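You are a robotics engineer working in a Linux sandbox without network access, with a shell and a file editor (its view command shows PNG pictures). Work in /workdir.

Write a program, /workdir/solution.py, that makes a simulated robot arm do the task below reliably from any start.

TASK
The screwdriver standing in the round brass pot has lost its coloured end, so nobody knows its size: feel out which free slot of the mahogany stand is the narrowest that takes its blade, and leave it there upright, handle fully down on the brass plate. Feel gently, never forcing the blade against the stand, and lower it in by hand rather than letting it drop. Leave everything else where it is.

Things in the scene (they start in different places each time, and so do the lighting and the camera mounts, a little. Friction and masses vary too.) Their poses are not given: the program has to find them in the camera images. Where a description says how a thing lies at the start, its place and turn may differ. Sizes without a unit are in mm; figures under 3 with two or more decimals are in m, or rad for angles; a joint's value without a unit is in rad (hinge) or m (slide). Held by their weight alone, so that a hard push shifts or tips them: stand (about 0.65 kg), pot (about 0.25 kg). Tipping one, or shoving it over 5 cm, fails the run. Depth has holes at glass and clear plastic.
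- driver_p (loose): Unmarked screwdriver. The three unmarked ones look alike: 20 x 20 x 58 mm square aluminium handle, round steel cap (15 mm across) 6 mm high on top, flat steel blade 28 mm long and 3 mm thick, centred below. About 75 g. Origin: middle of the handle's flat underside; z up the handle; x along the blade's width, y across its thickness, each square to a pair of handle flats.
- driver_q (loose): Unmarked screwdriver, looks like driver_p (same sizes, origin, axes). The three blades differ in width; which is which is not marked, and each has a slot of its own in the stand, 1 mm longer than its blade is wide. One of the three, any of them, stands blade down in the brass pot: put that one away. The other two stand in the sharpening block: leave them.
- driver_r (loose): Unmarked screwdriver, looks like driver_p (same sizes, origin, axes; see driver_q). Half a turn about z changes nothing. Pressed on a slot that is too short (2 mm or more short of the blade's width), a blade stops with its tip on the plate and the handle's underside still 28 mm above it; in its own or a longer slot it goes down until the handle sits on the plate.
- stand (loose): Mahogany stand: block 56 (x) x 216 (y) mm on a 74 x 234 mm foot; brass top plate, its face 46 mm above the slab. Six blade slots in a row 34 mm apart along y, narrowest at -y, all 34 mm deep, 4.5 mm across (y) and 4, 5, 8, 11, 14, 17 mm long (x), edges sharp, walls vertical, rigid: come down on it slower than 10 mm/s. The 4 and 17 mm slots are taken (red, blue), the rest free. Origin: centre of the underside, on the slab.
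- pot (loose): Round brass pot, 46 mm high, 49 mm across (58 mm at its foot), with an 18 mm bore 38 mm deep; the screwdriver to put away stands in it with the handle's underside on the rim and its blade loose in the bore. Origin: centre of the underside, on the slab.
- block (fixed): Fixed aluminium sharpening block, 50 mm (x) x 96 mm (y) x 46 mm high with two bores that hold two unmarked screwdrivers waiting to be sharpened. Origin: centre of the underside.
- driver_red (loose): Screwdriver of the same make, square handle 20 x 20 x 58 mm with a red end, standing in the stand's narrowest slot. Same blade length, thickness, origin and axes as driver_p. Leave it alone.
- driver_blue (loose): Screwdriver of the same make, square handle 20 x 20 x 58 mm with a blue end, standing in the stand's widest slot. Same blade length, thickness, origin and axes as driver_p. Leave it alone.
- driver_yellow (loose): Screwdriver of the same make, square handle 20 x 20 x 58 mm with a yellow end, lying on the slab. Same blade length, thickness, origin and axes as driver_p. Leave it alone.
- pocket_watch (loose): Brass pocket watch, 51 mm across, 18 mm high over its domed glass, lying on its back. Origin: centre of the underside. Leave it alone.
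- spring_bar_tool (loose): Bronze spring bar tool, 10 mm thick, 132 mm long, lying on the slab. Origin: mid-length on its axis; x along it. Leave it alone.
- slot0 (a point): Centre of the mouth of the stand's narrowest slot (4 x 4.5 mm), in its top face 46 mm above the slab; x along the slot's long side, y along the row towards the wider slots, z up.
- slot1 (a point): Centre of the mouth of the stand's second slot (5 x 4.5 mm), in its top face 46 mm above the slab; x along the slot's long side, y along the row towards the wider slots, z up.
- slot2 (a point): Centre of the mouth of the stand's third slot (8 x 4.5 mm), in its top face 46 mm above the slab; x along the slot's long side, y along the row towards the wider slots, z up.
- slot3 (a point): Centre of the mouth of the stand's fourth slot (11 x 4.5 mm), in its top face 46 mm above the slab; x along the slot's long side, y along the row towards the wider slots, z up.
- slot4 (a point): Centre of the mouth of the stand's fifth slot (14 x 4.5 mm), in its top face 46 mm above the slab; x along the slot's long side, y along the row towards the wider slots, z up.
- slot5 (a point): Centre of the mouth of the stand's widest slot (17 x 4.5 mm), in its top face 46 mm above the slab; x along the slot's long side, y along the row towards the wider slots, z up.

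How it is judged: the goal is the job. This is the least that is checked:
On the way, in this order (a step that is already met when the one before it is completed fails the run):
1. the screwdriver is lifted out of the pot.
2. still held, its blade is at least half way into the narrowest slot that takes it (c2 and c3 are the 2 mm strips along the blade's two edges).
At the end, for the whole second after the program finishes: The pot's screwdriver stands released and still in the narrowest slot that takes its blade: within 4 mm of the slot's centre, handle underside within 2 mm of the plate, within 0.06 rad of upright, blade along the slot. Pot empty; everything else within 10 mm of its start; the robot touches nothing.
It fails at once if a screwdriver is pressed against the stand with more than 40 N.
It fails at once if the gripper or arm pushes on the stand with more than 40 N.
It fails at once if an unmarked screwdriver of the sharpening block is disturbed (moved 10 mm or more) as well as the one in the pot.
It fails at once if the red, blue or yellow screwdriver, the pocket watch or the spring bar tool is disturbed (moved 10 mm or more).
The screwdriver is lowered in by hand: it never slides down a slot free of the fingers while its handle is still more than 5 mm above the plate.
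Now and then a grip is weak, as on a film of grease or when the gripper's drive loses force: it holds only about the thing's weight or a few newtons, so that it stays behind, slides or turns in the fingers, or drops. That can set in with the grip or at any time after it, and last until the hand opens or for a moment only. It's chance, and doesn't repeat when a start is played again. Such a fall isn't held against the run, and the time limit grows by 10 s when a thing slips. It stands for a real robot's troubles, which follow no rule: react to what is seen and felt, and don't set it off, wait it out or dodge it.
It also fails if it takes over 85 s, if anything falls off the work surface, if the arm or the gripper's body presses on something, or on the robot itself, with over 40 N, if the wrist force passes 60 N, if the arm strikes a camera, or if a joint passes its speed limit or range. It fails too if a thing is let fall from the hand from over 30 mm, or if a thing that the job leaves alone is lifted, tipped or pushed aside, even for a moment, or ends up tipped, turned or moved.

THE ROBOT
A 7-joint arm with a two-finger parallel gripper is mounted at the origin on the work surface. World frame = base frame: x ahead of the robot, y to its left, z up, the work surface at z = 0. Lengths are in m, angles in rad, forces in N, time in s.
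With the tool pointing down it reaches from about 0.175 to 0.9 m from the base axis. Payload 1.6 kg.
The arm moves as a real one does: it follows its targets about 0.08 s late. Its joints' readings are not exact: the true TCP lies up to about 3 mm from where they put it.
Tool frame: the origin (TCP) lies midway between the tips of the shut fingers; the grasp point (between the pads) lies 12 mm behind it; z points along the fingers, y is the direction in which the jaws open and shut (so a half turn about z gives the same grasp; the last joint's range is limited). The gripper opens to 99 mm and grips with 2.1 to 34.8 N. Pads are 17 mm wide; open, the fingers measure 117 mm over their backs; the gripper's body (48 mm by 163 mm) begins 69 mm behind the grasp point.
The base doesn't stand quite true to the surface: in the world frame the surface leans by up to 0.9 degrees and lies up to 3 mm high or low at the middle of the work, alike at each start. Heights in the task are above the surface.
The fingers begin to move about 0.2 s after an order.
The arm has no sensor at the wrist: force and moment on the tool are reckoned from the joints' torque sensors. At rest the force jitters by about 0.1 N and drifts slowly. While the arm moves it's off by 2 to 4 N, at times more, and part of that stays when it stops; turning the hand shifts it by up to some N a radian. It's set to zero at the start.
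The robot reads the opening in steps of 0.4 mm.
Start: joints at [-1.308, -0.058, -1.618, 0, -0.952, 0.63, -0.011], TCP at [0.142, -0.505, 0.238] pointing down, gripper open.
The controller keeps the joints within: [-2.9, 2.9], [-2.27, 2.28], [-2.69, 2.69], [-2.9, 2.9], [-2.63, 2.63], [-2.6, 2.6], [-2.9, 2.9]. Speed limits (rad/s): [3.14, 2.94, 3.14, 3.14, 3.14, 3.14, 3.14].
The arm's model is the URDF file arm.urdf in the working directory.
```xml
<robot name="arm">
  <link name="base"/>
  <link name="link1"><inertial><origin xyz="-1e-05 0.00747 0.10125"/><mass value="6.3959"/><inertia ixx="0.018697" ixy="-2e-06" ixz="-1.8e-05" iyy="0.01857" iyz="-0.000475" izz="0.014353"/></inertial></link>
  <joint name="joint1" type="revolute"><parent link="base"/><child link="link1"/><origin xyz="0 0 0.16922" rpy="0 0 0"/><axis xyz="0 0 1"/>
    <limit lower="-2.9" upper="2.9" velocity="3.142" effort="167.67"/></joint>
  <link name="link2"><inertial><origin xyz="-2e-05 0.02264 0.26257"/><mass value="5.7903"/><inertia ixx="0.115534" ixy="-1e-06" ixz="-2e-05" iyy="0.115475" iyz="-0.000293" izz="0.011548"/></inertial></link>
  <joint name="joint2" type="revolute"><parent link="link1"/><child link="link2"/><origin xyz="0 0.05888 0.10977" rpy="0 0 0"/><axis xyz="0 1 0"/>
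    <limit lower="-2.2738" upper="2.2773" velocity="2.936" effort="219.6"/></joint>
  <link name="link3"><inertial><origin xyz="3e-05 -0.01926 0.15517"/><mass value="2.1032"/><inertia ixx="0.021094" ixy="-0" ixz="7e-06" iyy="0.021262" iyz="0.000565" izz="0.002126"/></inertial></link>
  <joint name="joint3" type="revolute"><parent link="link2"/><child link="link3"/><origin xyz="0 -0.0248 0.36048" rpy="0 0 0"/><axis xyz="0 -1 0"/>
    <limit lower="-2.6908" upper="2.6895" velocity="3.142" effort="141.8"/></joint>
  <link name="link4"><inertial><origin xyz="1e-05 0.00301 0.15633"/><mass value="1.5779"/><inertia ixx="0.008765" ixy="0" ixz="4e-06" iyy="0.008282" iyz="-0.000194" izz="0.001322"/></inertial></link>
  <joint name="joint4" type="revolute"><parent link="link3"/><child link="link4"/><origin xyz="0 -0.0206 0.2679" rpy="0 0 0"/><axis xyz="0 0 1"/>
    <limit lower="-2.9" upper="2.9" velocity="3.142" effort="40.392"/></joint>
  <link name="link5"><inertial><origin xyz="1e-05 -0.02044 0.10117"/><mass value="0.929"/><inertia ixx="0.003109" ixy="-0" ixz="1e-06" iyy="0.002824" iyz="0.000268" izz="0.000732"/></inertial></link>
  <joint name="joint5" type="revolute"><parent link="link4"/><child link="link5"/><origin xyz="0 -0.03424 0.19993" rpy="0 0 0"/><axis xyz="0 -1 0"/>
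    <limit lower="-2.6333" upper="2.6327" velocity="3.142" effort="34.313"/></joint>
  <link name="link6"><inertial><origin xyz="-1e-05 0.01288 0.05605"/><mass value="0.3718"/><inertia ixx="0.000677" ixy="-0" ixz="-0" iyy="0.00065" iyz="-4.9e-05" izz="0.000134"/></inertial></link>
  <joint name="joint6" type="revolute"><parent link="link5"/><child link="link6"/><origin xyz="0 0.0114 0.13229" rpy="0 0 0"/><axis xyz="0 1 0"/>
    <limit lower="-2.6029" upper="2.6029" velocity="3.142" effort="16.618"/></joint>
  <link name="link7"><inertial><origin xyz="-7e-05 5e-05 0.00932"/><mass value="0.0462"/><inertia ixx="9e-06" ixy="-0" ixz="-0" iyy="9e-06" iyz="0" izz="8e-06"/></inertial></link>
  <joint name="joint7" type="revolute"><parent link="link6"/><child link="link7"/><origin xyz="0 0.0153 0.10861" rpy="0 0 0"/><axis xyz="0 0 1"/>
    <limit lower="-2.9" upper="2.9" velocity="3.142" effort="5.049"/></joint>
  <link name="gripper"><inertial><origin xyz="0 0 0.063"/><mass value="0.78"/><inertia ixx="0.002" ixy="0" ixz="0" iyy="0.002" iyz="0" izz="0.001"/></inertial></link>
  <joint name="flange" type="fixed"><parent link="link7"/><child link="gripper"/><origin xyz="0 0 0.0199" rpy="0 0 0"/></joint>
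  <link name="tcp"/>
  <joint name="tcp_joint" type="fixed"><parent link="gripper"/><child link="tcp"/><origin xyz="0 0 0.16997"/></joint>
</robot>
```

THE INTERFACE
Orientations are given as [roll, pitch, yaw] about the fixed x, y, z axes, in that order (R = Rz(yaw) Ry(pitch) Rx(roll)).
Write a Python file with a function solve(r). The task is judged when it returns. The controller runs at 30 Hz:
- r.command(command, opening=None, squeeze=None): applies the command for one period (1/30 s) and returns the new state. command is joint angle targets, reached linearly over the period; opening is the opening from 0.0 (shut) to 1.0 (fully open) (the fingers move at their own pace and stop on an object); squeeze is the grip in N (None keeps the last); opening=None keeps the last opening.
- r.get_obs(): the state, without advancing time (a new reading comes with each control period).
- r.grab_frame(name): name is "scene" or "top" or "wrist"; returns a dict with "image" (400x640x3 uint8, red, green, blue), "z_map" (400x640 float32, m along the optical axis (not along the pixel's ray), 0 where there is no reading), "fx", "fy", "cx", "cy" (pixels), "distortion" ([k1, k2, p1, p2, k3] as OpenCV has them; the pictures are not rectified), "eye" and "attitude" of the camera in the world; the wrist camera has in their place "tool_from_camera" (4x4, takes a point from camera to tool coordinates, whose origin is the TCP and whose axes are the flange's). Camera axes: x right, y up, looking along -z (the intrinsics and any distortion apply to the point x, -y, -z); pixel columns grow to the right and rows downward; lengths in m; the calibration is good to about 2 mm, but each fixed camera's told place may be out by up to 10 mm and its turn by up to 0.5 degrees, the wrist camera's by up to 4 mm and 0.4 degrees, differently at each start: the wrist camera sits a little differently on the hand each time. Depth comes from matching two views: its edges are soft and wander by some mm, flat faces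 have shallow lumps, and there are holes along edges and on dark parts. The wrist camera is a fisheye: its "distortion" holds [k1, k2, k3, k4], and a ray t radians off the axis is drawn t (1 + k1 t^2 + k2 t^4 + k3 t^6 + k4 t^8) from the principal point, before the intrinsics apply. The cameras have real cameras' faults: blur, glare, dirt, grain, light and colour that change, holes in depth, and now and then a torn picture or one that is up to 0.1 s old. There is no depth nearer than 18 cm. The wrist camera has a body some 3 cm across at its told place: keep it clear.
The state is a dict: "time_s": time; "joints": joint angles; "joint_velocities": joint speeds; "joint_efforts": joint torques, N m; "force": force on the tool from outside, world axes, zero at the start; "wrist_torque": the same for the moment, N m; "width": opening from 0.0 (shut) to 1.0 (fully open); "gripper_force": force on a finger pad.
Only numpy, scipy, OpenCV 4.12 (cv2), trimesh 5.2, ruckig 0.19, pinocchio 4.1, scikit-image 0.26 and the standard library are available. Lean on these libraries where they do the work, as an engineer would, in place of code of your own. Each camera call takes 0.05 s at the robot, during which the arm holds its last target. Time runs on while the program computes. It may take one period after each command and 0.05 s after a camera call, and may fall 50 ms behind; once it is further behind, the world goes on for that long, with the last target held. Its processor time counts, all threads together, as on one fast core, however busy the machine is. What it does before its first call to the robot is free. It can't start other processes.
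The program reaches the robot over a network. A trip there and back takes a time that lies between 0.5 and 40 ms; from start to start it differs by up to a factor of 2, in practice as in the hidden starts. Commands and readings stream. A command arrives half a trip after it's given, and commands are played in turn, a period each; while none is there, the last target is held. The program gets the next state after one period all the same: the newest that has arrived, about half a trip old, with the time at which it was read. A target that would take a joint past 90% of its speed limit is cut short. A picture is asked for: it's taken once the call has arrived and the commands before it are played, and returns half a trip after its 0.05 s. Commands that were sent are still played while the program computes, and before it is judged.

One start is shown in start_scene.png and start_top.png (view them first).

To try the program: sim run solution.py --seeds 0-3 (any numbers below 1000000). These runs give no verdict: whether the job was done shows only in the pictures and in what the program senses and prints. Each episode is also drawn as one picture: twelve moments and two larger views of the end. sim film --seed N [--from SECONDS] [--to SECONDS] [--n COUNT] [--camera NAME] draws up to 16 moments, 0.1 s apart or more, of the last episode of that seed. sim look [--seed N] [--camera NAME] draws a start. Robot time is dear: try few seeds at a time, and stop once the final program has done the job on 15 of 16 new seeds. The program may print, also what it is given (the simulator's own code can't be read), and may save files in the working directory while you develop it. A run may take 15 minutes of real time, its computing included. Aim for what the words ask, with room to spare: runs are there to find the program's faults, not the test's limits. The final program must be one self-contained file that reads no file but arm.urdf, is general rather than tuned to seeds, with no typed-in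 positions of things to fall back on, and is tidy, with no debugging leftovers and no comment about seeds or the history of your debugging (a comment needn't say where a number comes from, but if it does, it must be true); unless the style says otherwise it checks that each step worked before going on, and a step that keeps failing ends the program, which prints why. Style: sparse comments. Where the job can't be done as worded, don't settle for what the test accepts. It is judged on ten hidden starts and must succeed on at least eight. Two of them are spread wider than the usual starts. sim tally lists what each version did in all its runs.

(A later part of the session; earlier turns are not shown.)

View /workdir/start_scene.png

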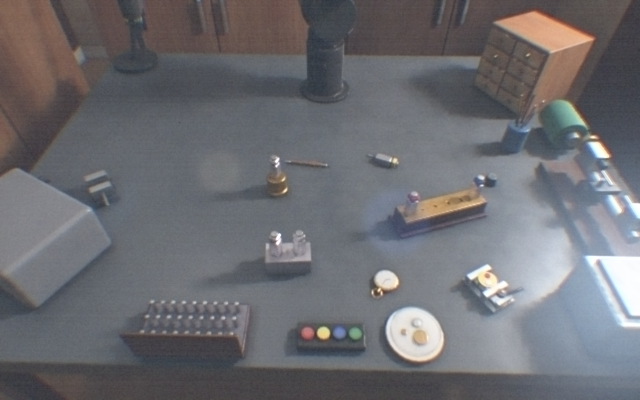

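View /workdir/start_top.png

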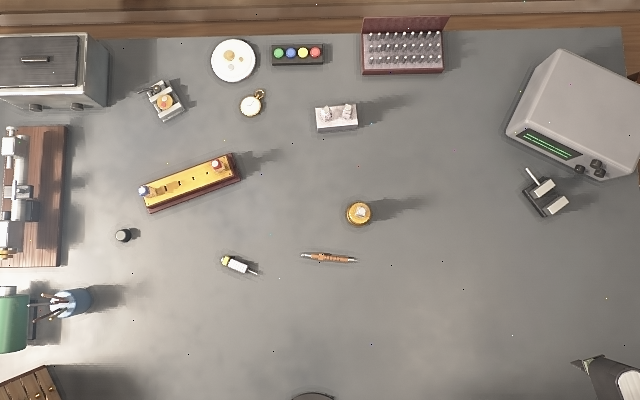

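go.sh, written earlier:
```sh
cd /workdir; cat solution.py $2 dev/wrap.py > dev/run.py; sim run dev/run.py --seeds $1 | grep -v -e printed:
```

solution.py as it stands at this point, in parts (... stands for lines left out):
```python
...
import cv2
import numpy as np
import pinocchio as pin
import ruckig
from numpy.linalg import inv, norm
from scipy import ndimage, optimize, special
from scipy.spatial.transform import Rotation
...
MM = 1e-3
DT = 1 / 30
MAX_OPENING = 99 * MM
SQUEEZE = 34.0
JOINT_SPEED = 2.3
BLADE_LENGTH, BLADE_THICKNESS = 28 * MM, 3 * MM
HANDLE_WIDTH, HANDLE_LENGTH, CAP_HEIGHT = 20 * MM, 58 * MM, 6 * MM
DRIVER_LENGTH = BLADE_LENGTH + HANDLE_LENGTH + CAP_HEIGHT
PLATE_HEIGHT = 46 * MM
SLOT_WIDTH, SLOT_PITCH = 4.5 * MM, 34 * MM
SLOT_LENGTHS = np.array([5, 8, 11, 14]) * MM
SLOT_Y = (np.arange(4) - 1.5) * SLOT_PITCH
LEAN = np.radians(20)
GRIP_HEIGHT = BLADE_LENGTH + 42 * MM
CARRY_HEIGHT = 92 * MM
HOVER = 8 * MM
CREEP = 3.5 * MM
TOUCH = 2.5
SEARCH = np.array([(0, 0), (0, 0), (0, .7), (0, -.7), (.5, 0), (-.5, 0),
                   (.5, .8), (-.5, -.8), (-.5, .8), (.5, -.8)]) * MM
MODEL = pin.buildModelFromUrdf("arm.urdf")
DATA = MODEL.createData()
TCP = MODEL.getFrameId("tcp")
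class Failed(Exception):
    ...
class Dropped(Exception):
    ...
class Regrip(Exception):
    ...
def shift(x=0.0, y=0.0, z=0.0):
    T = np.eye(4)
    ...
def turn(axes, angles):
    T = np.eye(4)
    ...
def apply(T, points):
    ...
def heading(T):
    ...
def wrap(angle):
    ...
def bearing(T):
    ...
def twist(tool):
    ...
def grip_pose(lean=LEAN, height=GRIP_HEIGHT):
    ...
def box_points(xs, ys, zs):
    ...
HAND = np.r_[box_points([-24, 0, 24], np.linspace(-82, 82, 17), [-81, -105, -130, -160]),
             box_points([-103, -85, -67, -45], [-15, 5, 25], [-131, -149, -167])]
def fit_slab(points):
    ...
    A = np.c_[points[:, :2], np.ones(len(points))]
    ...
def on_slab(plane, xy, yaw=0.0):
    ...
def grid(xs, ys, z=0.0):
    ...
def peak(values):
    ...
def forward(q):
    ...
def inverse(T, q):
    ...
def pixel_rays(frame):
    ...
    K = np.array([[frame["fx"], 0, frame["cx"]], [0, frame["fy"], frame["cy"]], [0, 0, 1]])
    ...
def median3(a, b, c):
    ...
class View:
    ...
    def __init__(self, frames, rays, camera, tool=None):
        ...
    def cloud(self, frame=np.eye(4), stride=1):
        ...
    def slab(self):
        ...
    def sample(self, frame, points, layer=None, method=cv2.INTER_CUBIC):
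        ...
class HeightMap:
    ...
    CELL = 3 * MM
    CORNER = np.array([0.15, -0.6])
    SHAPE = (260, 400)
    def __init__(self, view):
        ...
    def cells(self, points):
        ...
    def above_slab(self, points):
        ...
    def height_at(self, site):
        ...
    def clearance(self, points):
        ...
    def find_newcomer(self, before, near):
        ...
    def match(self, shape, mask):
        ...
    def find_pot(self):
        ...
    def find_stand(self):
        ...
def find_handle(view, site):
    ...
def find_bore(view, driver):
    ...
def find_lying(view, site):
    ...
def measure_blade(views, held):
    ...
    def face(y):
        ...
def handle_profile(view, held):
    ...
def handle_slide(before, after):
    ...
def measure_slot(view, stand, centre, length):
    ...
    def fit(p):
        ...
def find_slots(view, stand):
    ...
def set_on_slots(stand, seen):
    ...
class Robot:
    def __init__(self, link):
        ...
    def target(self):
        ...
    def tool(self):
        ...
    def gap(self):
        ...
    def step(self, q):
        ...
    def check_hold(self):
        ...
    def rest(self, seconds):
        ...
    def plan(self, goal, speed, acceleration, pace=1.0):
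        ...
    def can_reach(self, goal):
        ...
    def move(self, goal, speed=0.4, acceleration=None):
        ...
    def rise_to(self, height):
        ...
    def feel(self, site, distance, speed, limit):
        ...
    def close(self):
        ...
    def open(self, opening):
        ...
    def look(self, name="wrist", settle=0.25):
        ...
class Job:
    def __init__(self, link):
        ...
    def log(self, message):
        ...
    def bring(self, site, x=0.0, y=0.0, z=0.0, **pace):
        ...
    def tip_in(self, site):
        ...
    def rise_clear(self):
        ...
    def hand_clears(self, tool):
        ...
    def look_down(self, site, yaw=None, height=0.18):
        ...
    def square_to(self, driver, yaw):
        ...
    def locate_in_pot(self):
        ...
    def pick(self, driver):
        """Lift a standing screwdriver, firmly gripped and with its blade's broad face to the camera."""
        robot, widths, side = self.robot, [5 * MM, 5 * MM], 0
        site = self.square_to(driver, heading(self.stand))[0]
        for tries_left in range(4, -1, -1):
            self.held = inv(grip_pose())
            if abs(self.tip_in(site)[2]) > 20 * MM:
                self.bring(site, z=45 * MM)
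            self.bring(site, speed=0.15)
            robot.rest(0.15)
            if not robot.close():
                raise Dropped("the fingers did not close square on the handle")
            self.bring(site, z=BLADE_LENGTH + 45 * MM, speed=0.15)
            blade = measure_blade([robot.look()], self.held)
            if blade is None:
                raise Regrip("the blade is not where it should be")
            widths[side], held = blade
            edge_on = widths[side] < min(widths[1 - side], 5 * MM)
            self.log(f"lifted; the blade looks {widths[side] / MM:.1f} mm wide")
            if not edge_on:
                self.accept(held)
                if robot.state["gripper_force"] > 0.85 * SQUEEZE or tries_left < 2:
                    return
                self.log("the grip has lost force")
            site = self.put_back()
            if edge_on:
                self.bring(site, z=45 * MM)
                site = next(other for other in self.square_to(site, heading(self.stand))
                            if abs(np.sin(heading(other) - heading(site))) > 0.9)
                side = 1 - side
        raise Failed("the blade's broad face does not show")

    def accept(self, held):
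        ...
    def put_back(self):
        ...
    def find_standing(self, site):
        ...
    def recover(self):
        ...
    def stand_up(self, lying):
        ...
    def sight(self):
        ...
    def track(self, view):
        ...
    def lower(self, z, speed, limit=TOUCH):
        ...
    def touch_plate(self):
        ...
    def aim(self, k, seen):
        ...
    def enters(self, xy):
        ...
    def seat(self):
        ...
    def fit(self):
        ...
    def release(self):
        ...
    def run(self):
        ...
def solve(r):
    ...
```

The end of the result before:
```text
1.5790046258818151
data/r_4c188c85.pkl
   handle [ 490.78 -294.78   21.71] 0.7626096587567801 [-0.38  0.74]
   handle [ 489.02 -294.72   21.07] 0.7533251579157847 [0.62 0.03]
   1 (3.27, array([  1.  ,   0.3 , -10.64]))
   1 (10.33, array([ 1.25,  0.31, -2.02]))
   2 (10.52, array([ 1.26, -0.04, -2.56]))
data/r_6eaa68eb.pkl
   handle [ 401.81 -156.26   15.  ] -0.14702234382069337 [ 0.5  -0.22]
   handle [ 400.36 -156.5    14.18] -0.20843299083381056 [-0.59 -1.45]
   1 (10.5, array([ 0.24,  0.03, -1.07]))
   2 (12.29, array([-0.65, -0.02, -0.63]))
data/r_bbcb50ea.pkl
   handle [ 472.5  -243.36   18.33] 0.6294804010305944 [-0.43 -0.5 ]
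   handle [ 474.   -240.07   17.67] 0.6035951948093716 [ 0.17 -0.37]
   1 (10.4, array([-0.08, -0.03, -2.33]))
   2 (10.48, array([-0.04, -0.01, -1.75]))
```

```bash
cd /workdir; python - <<'E'
s=open('solution.py').read()
a=s.index('            blade = measure_blade([robot.look()], self.held)');b=s.index('            edge_on = widths')
s=s[:a]+'            widths[side], held = measure_blade([robot.look()], self.held) or (0.0, None)\n'+s[b:]
s=s.replace("edge_on = widths[side] < min(widths[1 - side], 5 * MM)","edge_on = held is None or widths[side] < min(widths[1 - side], 5 * MM)")
open('solution.py','w').write(s)
E
bash dev/go.sh 6-9
```

```text
seed 6: ran (42.39 s, 0.5 s of it while the program computed)
  peaks (forces smoothed over 0.04 s; joint_speed as a share of its limit): {'wrist_N': 5.12, 'joint_speed': 0.7}
    tag e94b5b3b
      7.9 s  lifted; the blade looks 3.2 mm wide
     15.7 s  lifted; the blade looks 10.3 mm wide
     20.1 s  at the stand; the blade looks 10.4 mm wide
     20.1 s    off nominal [ 0.4   0.26 -1.95] moved [0.01 0.12 0.74]
     23.9 s    plate -1.23
     25.2 s    aim 0 [  0. -51.] [  0.25 -51.33]
     27.0 s    poke [  0.25 -51.33] tip [ 3.100e-01 -5.139e+01 -4.000e-02]
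     27.4 s  the 5 mm slot refuses the blade
     28.5 s    aim 1 [  0.25 -17.33] [  0.79 -17.33]
     30.3 s    poke [  0.79 -17.33] tip [  0.83 -17.33  -0.16]
     30.6 s  the 8 mm slot refuses the blade
     31.8 s    aim 2 [ 1.33 16.67] [ 0.75 16.81]
     35.5 s  the 11 mm slot takes the blade
     39.5 s    track 0.16 0.92
     39.5 s    seat tip [  0.63  16.71 -27.81] met True F [-1.4 -0.7  1.4]
     41.0 s  released; its top stands 64.9 mm over the plate
seed 7: ran (34.42 s, 0.44 s of it while the program computed)
  peaks (forces smoothed over 0.04 s; joint_speed as a share of its limit): {'wrist_N': 3.34, 'joint_speed': 0.7}
    tag ea76b933
      8.3 s  lifted; the blade looks 10.3 mm wide
     12.3 s  at the stand; the blade looks 10.1 mm wide
     12.3 s    off nominal [0.65 3.06 0.47] moved [0.05 0.05 0.86]
     15.8 s    plate -0.53
     17.2 s    aim 0 [  0. -51.] [ -1.6  -49.92]
     18.9 s    poke [ -1.6  -49.92] tip [ -1.61 -49.83  -0.06]
     19.3 s  the 5 mm slot refuses the blade
     20.5 s    aim 1 [ -1.6  -15.92] [ -1.19 -15.87]
     22.3 s    poke [ -1.19 -15.87] tip [ -1.1  -15.93  -0.28]
     22.7 s  the 8 mm slot refuses the blade
     23.9 s    aim 2 [-0.77 18.1 ] [-0.87 18.04]
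     27.5 s  the 11 mm slot takes the blade
     31.5 s    seat tip [ -0.84  17.98 -27.67] met True F [-1.5  2.2  3.5]
     33.1 s  released; its top stands 64.2 mm over the plate
seed 8: ran (40.97 s, 0.44 s of it while the program computed)
  peaks (forces smoothed over 0.04 s; joint_speed as a share of its limit): {'wrist_N': 6.29, 'joint_speed': 0.69}
    tag a2f709e8
      7.5 s  lifted; the blade looks 3.5 mm wide
     15.4 s  lifted; the blade looks 10.4 mm wide
     19.0 s  at the stand; the blade looks 10.5 mm wide
     19.0 s    off nominal [-0.53  1.18 -1.15] moved [-0.11 -0.16  0.31]
     22.3 s    plate 0.53
     23.6 s    aim 0 [  0. -51.] [ -1.07 -51.04]
     25.4 s    poke [ -1.07 -51.04] tip [-1.020e+00 -5.103e+01  1.000e-02]
     25.7 s  the 5 mm slot refuses the blade
     26.9 s    aim 1 [ -1.07 -17.04] [ -0.91 -16.88]
     28.8 s    poke [ -0.91 -16.88] tip [ -0.83 -16.9   -0.32]
     29.1 s  the 8 mm slot refuses the blade
     30.3 s    aim 2 [-0.75 17.04] [-0.91 17.2 ]
     34.0 s  the 11 mm slot takes the blade
     38.1 s    track 0.22 0.81
     38.1 s    seat tip [ -0.88  17.15 -27.79] met True F [-1.5  1.7  4. ]
     39.6 s  released; its top stands 64.8 mm over the plate
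seed 9: ran (34.18 s, 0.58 s of it while the program computed)
  peaks (forces smoothed over 0.04 s; joint_speed as a share of its limit): {'wrist_N': 3.69, 'joint_speed': 0.69}
    tag ad718cd5
      8.0 s  lifted; the blade looks 10.3 mm wide
     11.8 s  at the stand; the blade looks 10.4 mm wide
     11.8 s    off nominal [ 0.17  1.91 -0.93] moved [-0.08 -0.    0.34]
     15.5 s    plate -1.39
     16.9 s    aim 0 [  0. -51.] [ -0.65 -51.79]
     18.6 s    poke [ -0.65 -51.79] tip [-5.800e-01 -5.191e+01  4.000e-02]
     19.0 s  the 5 mm slot refuses the blade
     20.1 s    aim 1 [ -0.65 -17.79] [ -0.34 -17.62]
     22.0 s    poke [ -0.34 -17.62] tip [ -0.21 -17.76  -0.43]
     22.4 s  the 8 mm slot refuses the blade
     23.6 s    aim 2 [-0.02 16.29] [-0.33 16.48]
     27.2 s  the 11 mm slot takes the blade
     31.2 s    seat tip [ -0.36  16.38 -27.81] met True F [-0.6  0.5  4.3]
     32.8 s  released; its top stands 64.8 mm over the plate
seed 6 drawn, picture: /workdir/pics/film_22_6.png
seed 7 drawn, picture: /workdir/pics/film_22_7.png
seed 8 drawn, picture: /workdir/pics/film_22_8.png
seed 9 drawn, picture: /workdir/pics/film_22_9.png
4 run
```

```bash
cd /workdir; bash dev/go.sh 10-13 | grep -v drawn
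```

```text
seed 10: ran (33.91 s, 0.47 s of it while the program computed)
  peaks (forces smoothed over 0.04 s; joint_speed as a share of its limit): {'wrist_N': 3.37, 'joint_speed': 0.7}
    tag 901fc0c6
      7.8 s  lifted; the blade looks 10.3 mm wide
     11.8 s  at the stand; the blade looks 10.2 mm wide
     11.8 s    off nominal [ 0.45  0.49 -0.74] moved [ 0.03 -0.27 -0.27]
     15.3 s    plate -0.17
     16.6 s    aim 0 [  0. -51.] [ -0.55 -50.97]
     18.4 s    poke [ -0.55 -50.97] tip [-4.700e-01 -5.099e+01 -1.000e-02]
     18.7 s  the 5 mm slot refuses the blade
     19.9 s    aim 1 [ -0.55 -16.97] [ -0.36 -16.69]
     21.8 s    poke [ -0.36 -16.69] tip [ -0.3  -16.72  -0.37]
     22.1 s  the 8 mm slot refuses the blade
     23.3 s    aim 2 [-0.18 17.17] [-0.28 17.21]
     27.0 s  the 11 mm slot takes the blade
     31.0 s    track 0.21 0.71
     31.0 s    seat tip [ -0.23  17.17 -27.68] met True F [-1.9  0.6  4.2]
     32.5 s  released; its top stands 64.5 mm over the plate
seed 11: ran (34.73 s, 0.46 s of it while the program computed)
  peaks (forces smoothed over 0.04 s; joint_speed as a share of its limit): {'wrist_N': 4.92, 'joint_speed': 0.69}
    tag a9f91bb7
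      8.0 s  lifted; the blade looks 10.3 mm wide
     11.7 s  at the stand; the blade looks 10.2 mm wide
     11.7 s    off nominal [-0.04  2.08 -9.95] moved [ 0.03 -0.05 -0.25]
     16.2 s    plate -1.92
     17.6 s    aim 0 [  0. -51.] [ -0.8  -51.55]
     19.2 s    poke [ -0.8  -51.55] tip [ -0.76 -51.57   0.1 ]
     19.6 s  the 5 mm slot refuses the blade
     20.8 s    aim 1 [ -0.8  -17.55] [ -0.53 -17.52]
     22.6 s    poke [ -0.53 -17.52] tip [ -0.43 -17.62  -0.33]
     23.0 s  the 8 mm slot refuses the blade
     24.1 s    aim 2 [-0.26 16.46] [-0.38 16.53]
     27.8 s  the 11 mm slot takes the blade
     31.9 s    seat tip [ -0.36  16.43 -27.77] met True F [-2.3  2.3  4.9]
     33.4 s  released; its top stands 64.5 mm over the plate
seed 12: ran (33.54 s, 0.45 s of it while the program computed)
  peaks (forces smoothed over 0.04 s; joint_speed as a share of its limit): {'wrist_N': 3.64, 'joint_speed': 0.7}
    tag afb042dd
      8.3 s  lifted; the blade looks 10.3 mm wide
     11.6 s  at the stand; the blade looks 10.6 mm wide
     11.6 s    off nominal [ 1.05  1.66 -3.95] moved [ 0.18 -1.1   0.2 ]
     12.7 s    track 0.41 0.77
     12.7 s  the handle slid 0.4 mm in the fingers
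     14.9 s    plate 0.45
     16.3 s    aim 0 [  0. -51.] [ -0.27 -49.76]
     18.1 s    poke [ -0.27 -49.76] tip [ -0.06 -49.9   -0.12]
     18.4 s  the 5 mm slot refuses the blade
     19.6 s    aim 1 [ -0.27 -15.76] [ -0.45 -15.94]
     21.5 s    poke [ -0.45 -15.94] tip [ -0.28 -16.13  -0.27]
     21.8 s  the 8 mm slot refuses the blade
     23.0 s    aim 2 [-0.63 18.15] [-0.5  18.14]
     26.7 s  the 11 mm slot takes the blade
     30.7 s    seat tip [ -0.33  17.93 -27.31] met True F [-2.   1.   4.1]
     32.2 s  released; its top stands 63.5 mm over the plate
seed 13: ran (41.8 s, 0.36 s of it while the program computed)
  peaks (forces smoothed over 0.04 s; joint_speed as a share of its limit): {'wrist_N': 5.53, 'joint_speed': 0.7}
    tag 622dc7f9
      7.8 s  lifted; the blade looks 3.7 mm wide
     15.7 s  lifted; the blade looks 10.5 mm wide
     19.9 s  at the stand; the blade looks 10.2 mm wide
     19.9 s    off nominal [ 0.37 -0.73 -1.78] moved [-0.14  0.5   0.77]
     23.1 s    plate 0.40
     24.5 s    aim 0 [  0. -51.] [ -1.22 -51.32]
     26.1 s    poke [ -1.22 -51.32] tip [ -1.21 -51.32   0.09]
     26.5 s  the 5 mm slot refuses the blade
     27.7 s    aim 1 [ -1.22 -17.32] [ -1.06 -17.19]
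     29.7 s    poke [ -1.06 -17.19] tip [ -0.98 -17.21  -0.66]
     30.0 s  the 8 mm slot refuses the blade
     31.2 s    aim 2 [-0.9  16.74] [-0.89 16.72]
     34.9 s  the 11 mm slot takes the blade
     38.9 s    seat tip [ -0.89  16.69 -27.79] met True F [-1.3  0.2  0.5]
     40.5 s  released; its top stands 64.5 mm over the plate
4 run
```

```bash
cd /workdir; cat > dev/play.py <<'E'

def _inject(rec):
    def fit(self):
        seen={}
        for k in range(3): c=self.aim(k,seen)
        res=[]
        for off in [(-.7,0),(-.35,0),(.35,0),(.7,0),(1.5,0),(0,-1),(0,-.5),(0,.5),(0,1)]:
            xy=c+np.array(off)*MM
            self.bring(self.stand,*xy,3*MM,speed=.02,acceleration=.15);self.robot.rest(.2)
            hit=self.lower(-2*MM,CREEP);res.append((off,'out' if hit else 'IN',np.round((self.tip_in(self.stand)[:2]-c)/MM,2).tolist()))
            self.bring(self.stand,*xy,3*MM,speed=.02,acceleration=.15)
        for x in res: print('   ',x)
        raise Failed('play test over')
    Job.fit=fit
E
bash dev/go.sh 4711,123456,900001 dev/play.py | grep -v drawn
```

```text
seed 4711: ran (54.63 s, 0.31 s of it while the program computed)
  peaks (forces smoothed over 0.04 s; joint_speed as a share of its limit): {'wrist_N': 4.79, 'joint_speed': 0.7}
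    tag bd7f148b
      8.1 s  lifted; the blade looks 3.5 mm wide
     15.9 s  lifted; the blade looks 10.4 mm wide
     20.1 s  at the stand; the blade looks 10.4 mm wide
     20.1 s    off nominal [-0.24 -1.41 -1.2 ] moved [-0.01 -0.14 -0.29]
     23.8 s    plate -1.26
     25.1 s    aim 0 [  0. -51.] [ -0.72 -51.75]
     26.3 s    aim 1 [ -0.72 -17.75] [ -0.56 -17.74]
     27.5 s    aim 2 [-0.41 16.25] [-0.51 16.49]
        ((-0.7, 0), 'IN', [-0.7, 0.16])
        ((-0.35, 0), 'IN', [-0.41, -0.02])
        ((0.35, 0), 'IN', [0.26, 0.04])
        ((0.7, 0), 'IN', [0.54, -0.06])
        ((1.5, 0), 'out', [1.61, -0.0])
        ((0, -1), 'IN', [0.02, -0.91])
        ((0, -0.5), 'IN', [-0.14, -0.43])
        ((0, 0.5), 'IN', [-0.13, 0.61])
        ((0, 1), 'IN', [-0.21, 0.93])
    Stopped: play test over.
seed 123456: ran (54.35 s, 0.36 s of it while the program computed)
  peaks (forces smoothed over 0.04 s; joint_speed as a share of its limit): {'wrist_N': 6.04, 'joint_speed': 0.7}
    tag a7202a39
      8.0 s  lifted; the blade looks 3.7 mm wide
     15.9 s  lifted; the blade looks 10.3 mm wide
     19.8 s  at the stand; the blade looks 10.4 mm wide
     19.8 s    off nominal [-0.33 -1.03 -1.24] moved [-0.21 -0.03  0.17]
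     23.4 s    plate -0.72
     24.8 s    aim 0 [  0. -51.] [ -0.96 -51.06]
     26.0 s    aim 1 [ -0.96 -17.06] [ -1.   -17.17]
     27.2 s    aim 2 [-1.04 16.89] [-1.11 17.06]
        ((-0.7, 0), 'IN', [-0.76, 0.05])
        ((-0.35, 0), 'IN', [-0.47, 0.06])
        ((0.35, 0), 'IN', [0.23, 0.01])
        ((0.7, 0), 'IN', [0.37, -0.1])
        ((1.5, 0), 'out', [1.53, 0.06])
        ((0, -1), 'IN', [0.03, -0.78])
        ((0, -0.5), 'IN', [-0.14, -0.34])
        ((0, 0.5), 'IN', [-0.11, 0.66])
        ((0, 1), 'IN', [-0.29, 0.99])
    Stopped: play test over.
seed 900001: ran (54.32 s, 0.42 s of it while the program computed)
  peaks (forces smoothed over 0.04 s; joint_speed as a share of its limit): {'wrist_N': 4.51, 'joint_speed': 0.69}
    tag 84b2a3c9
      8.2 s  lifted; the blade looks 4.1 mm wide
     16.0 s  lifted; the blade looks 10.4 mm wide
     19.8 s  at the stand; the blade looks 10.4 mm wide
     19.8 s    off nominal [ 0.3  -0.84 -0.85] moved [-0.08  0.25  0.36]
     23.4 s    plate -0.61
     24.8 s    aim 0 [  0. -51.] [ -0.72 -51.8 ]
     25.9 s    aim 1 [ -0.72 -17.8 ] [ -0.36 -17.65]
     27.1 s    aim 2 [-1.000e-02  1.627e+01] [-0.27 16.56]
        ((-0.7, 0), 'IN', [-0.66, 0.08])
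        ((-0.35, 0), 'IN', [-0.45, 0.07])
        ((0.35, 0), 'IN', [0.29, 0.0])
        ((0.7, 0), 'IN', [0.53, -0.05])
        ((1.5, 0), 'out', [1.52, 0.07])
        ((0, -1), 'IN', [-0.09, -0.89])
        ((0, -0.5), 'IN', [-0.1, -0.4])
        ((0, 0.5), 'IN', [-0.14, 0.65])
        ((0, 1), 'IN', [-0.24, 1.01])
    Stopped: play test over.
3 run
```

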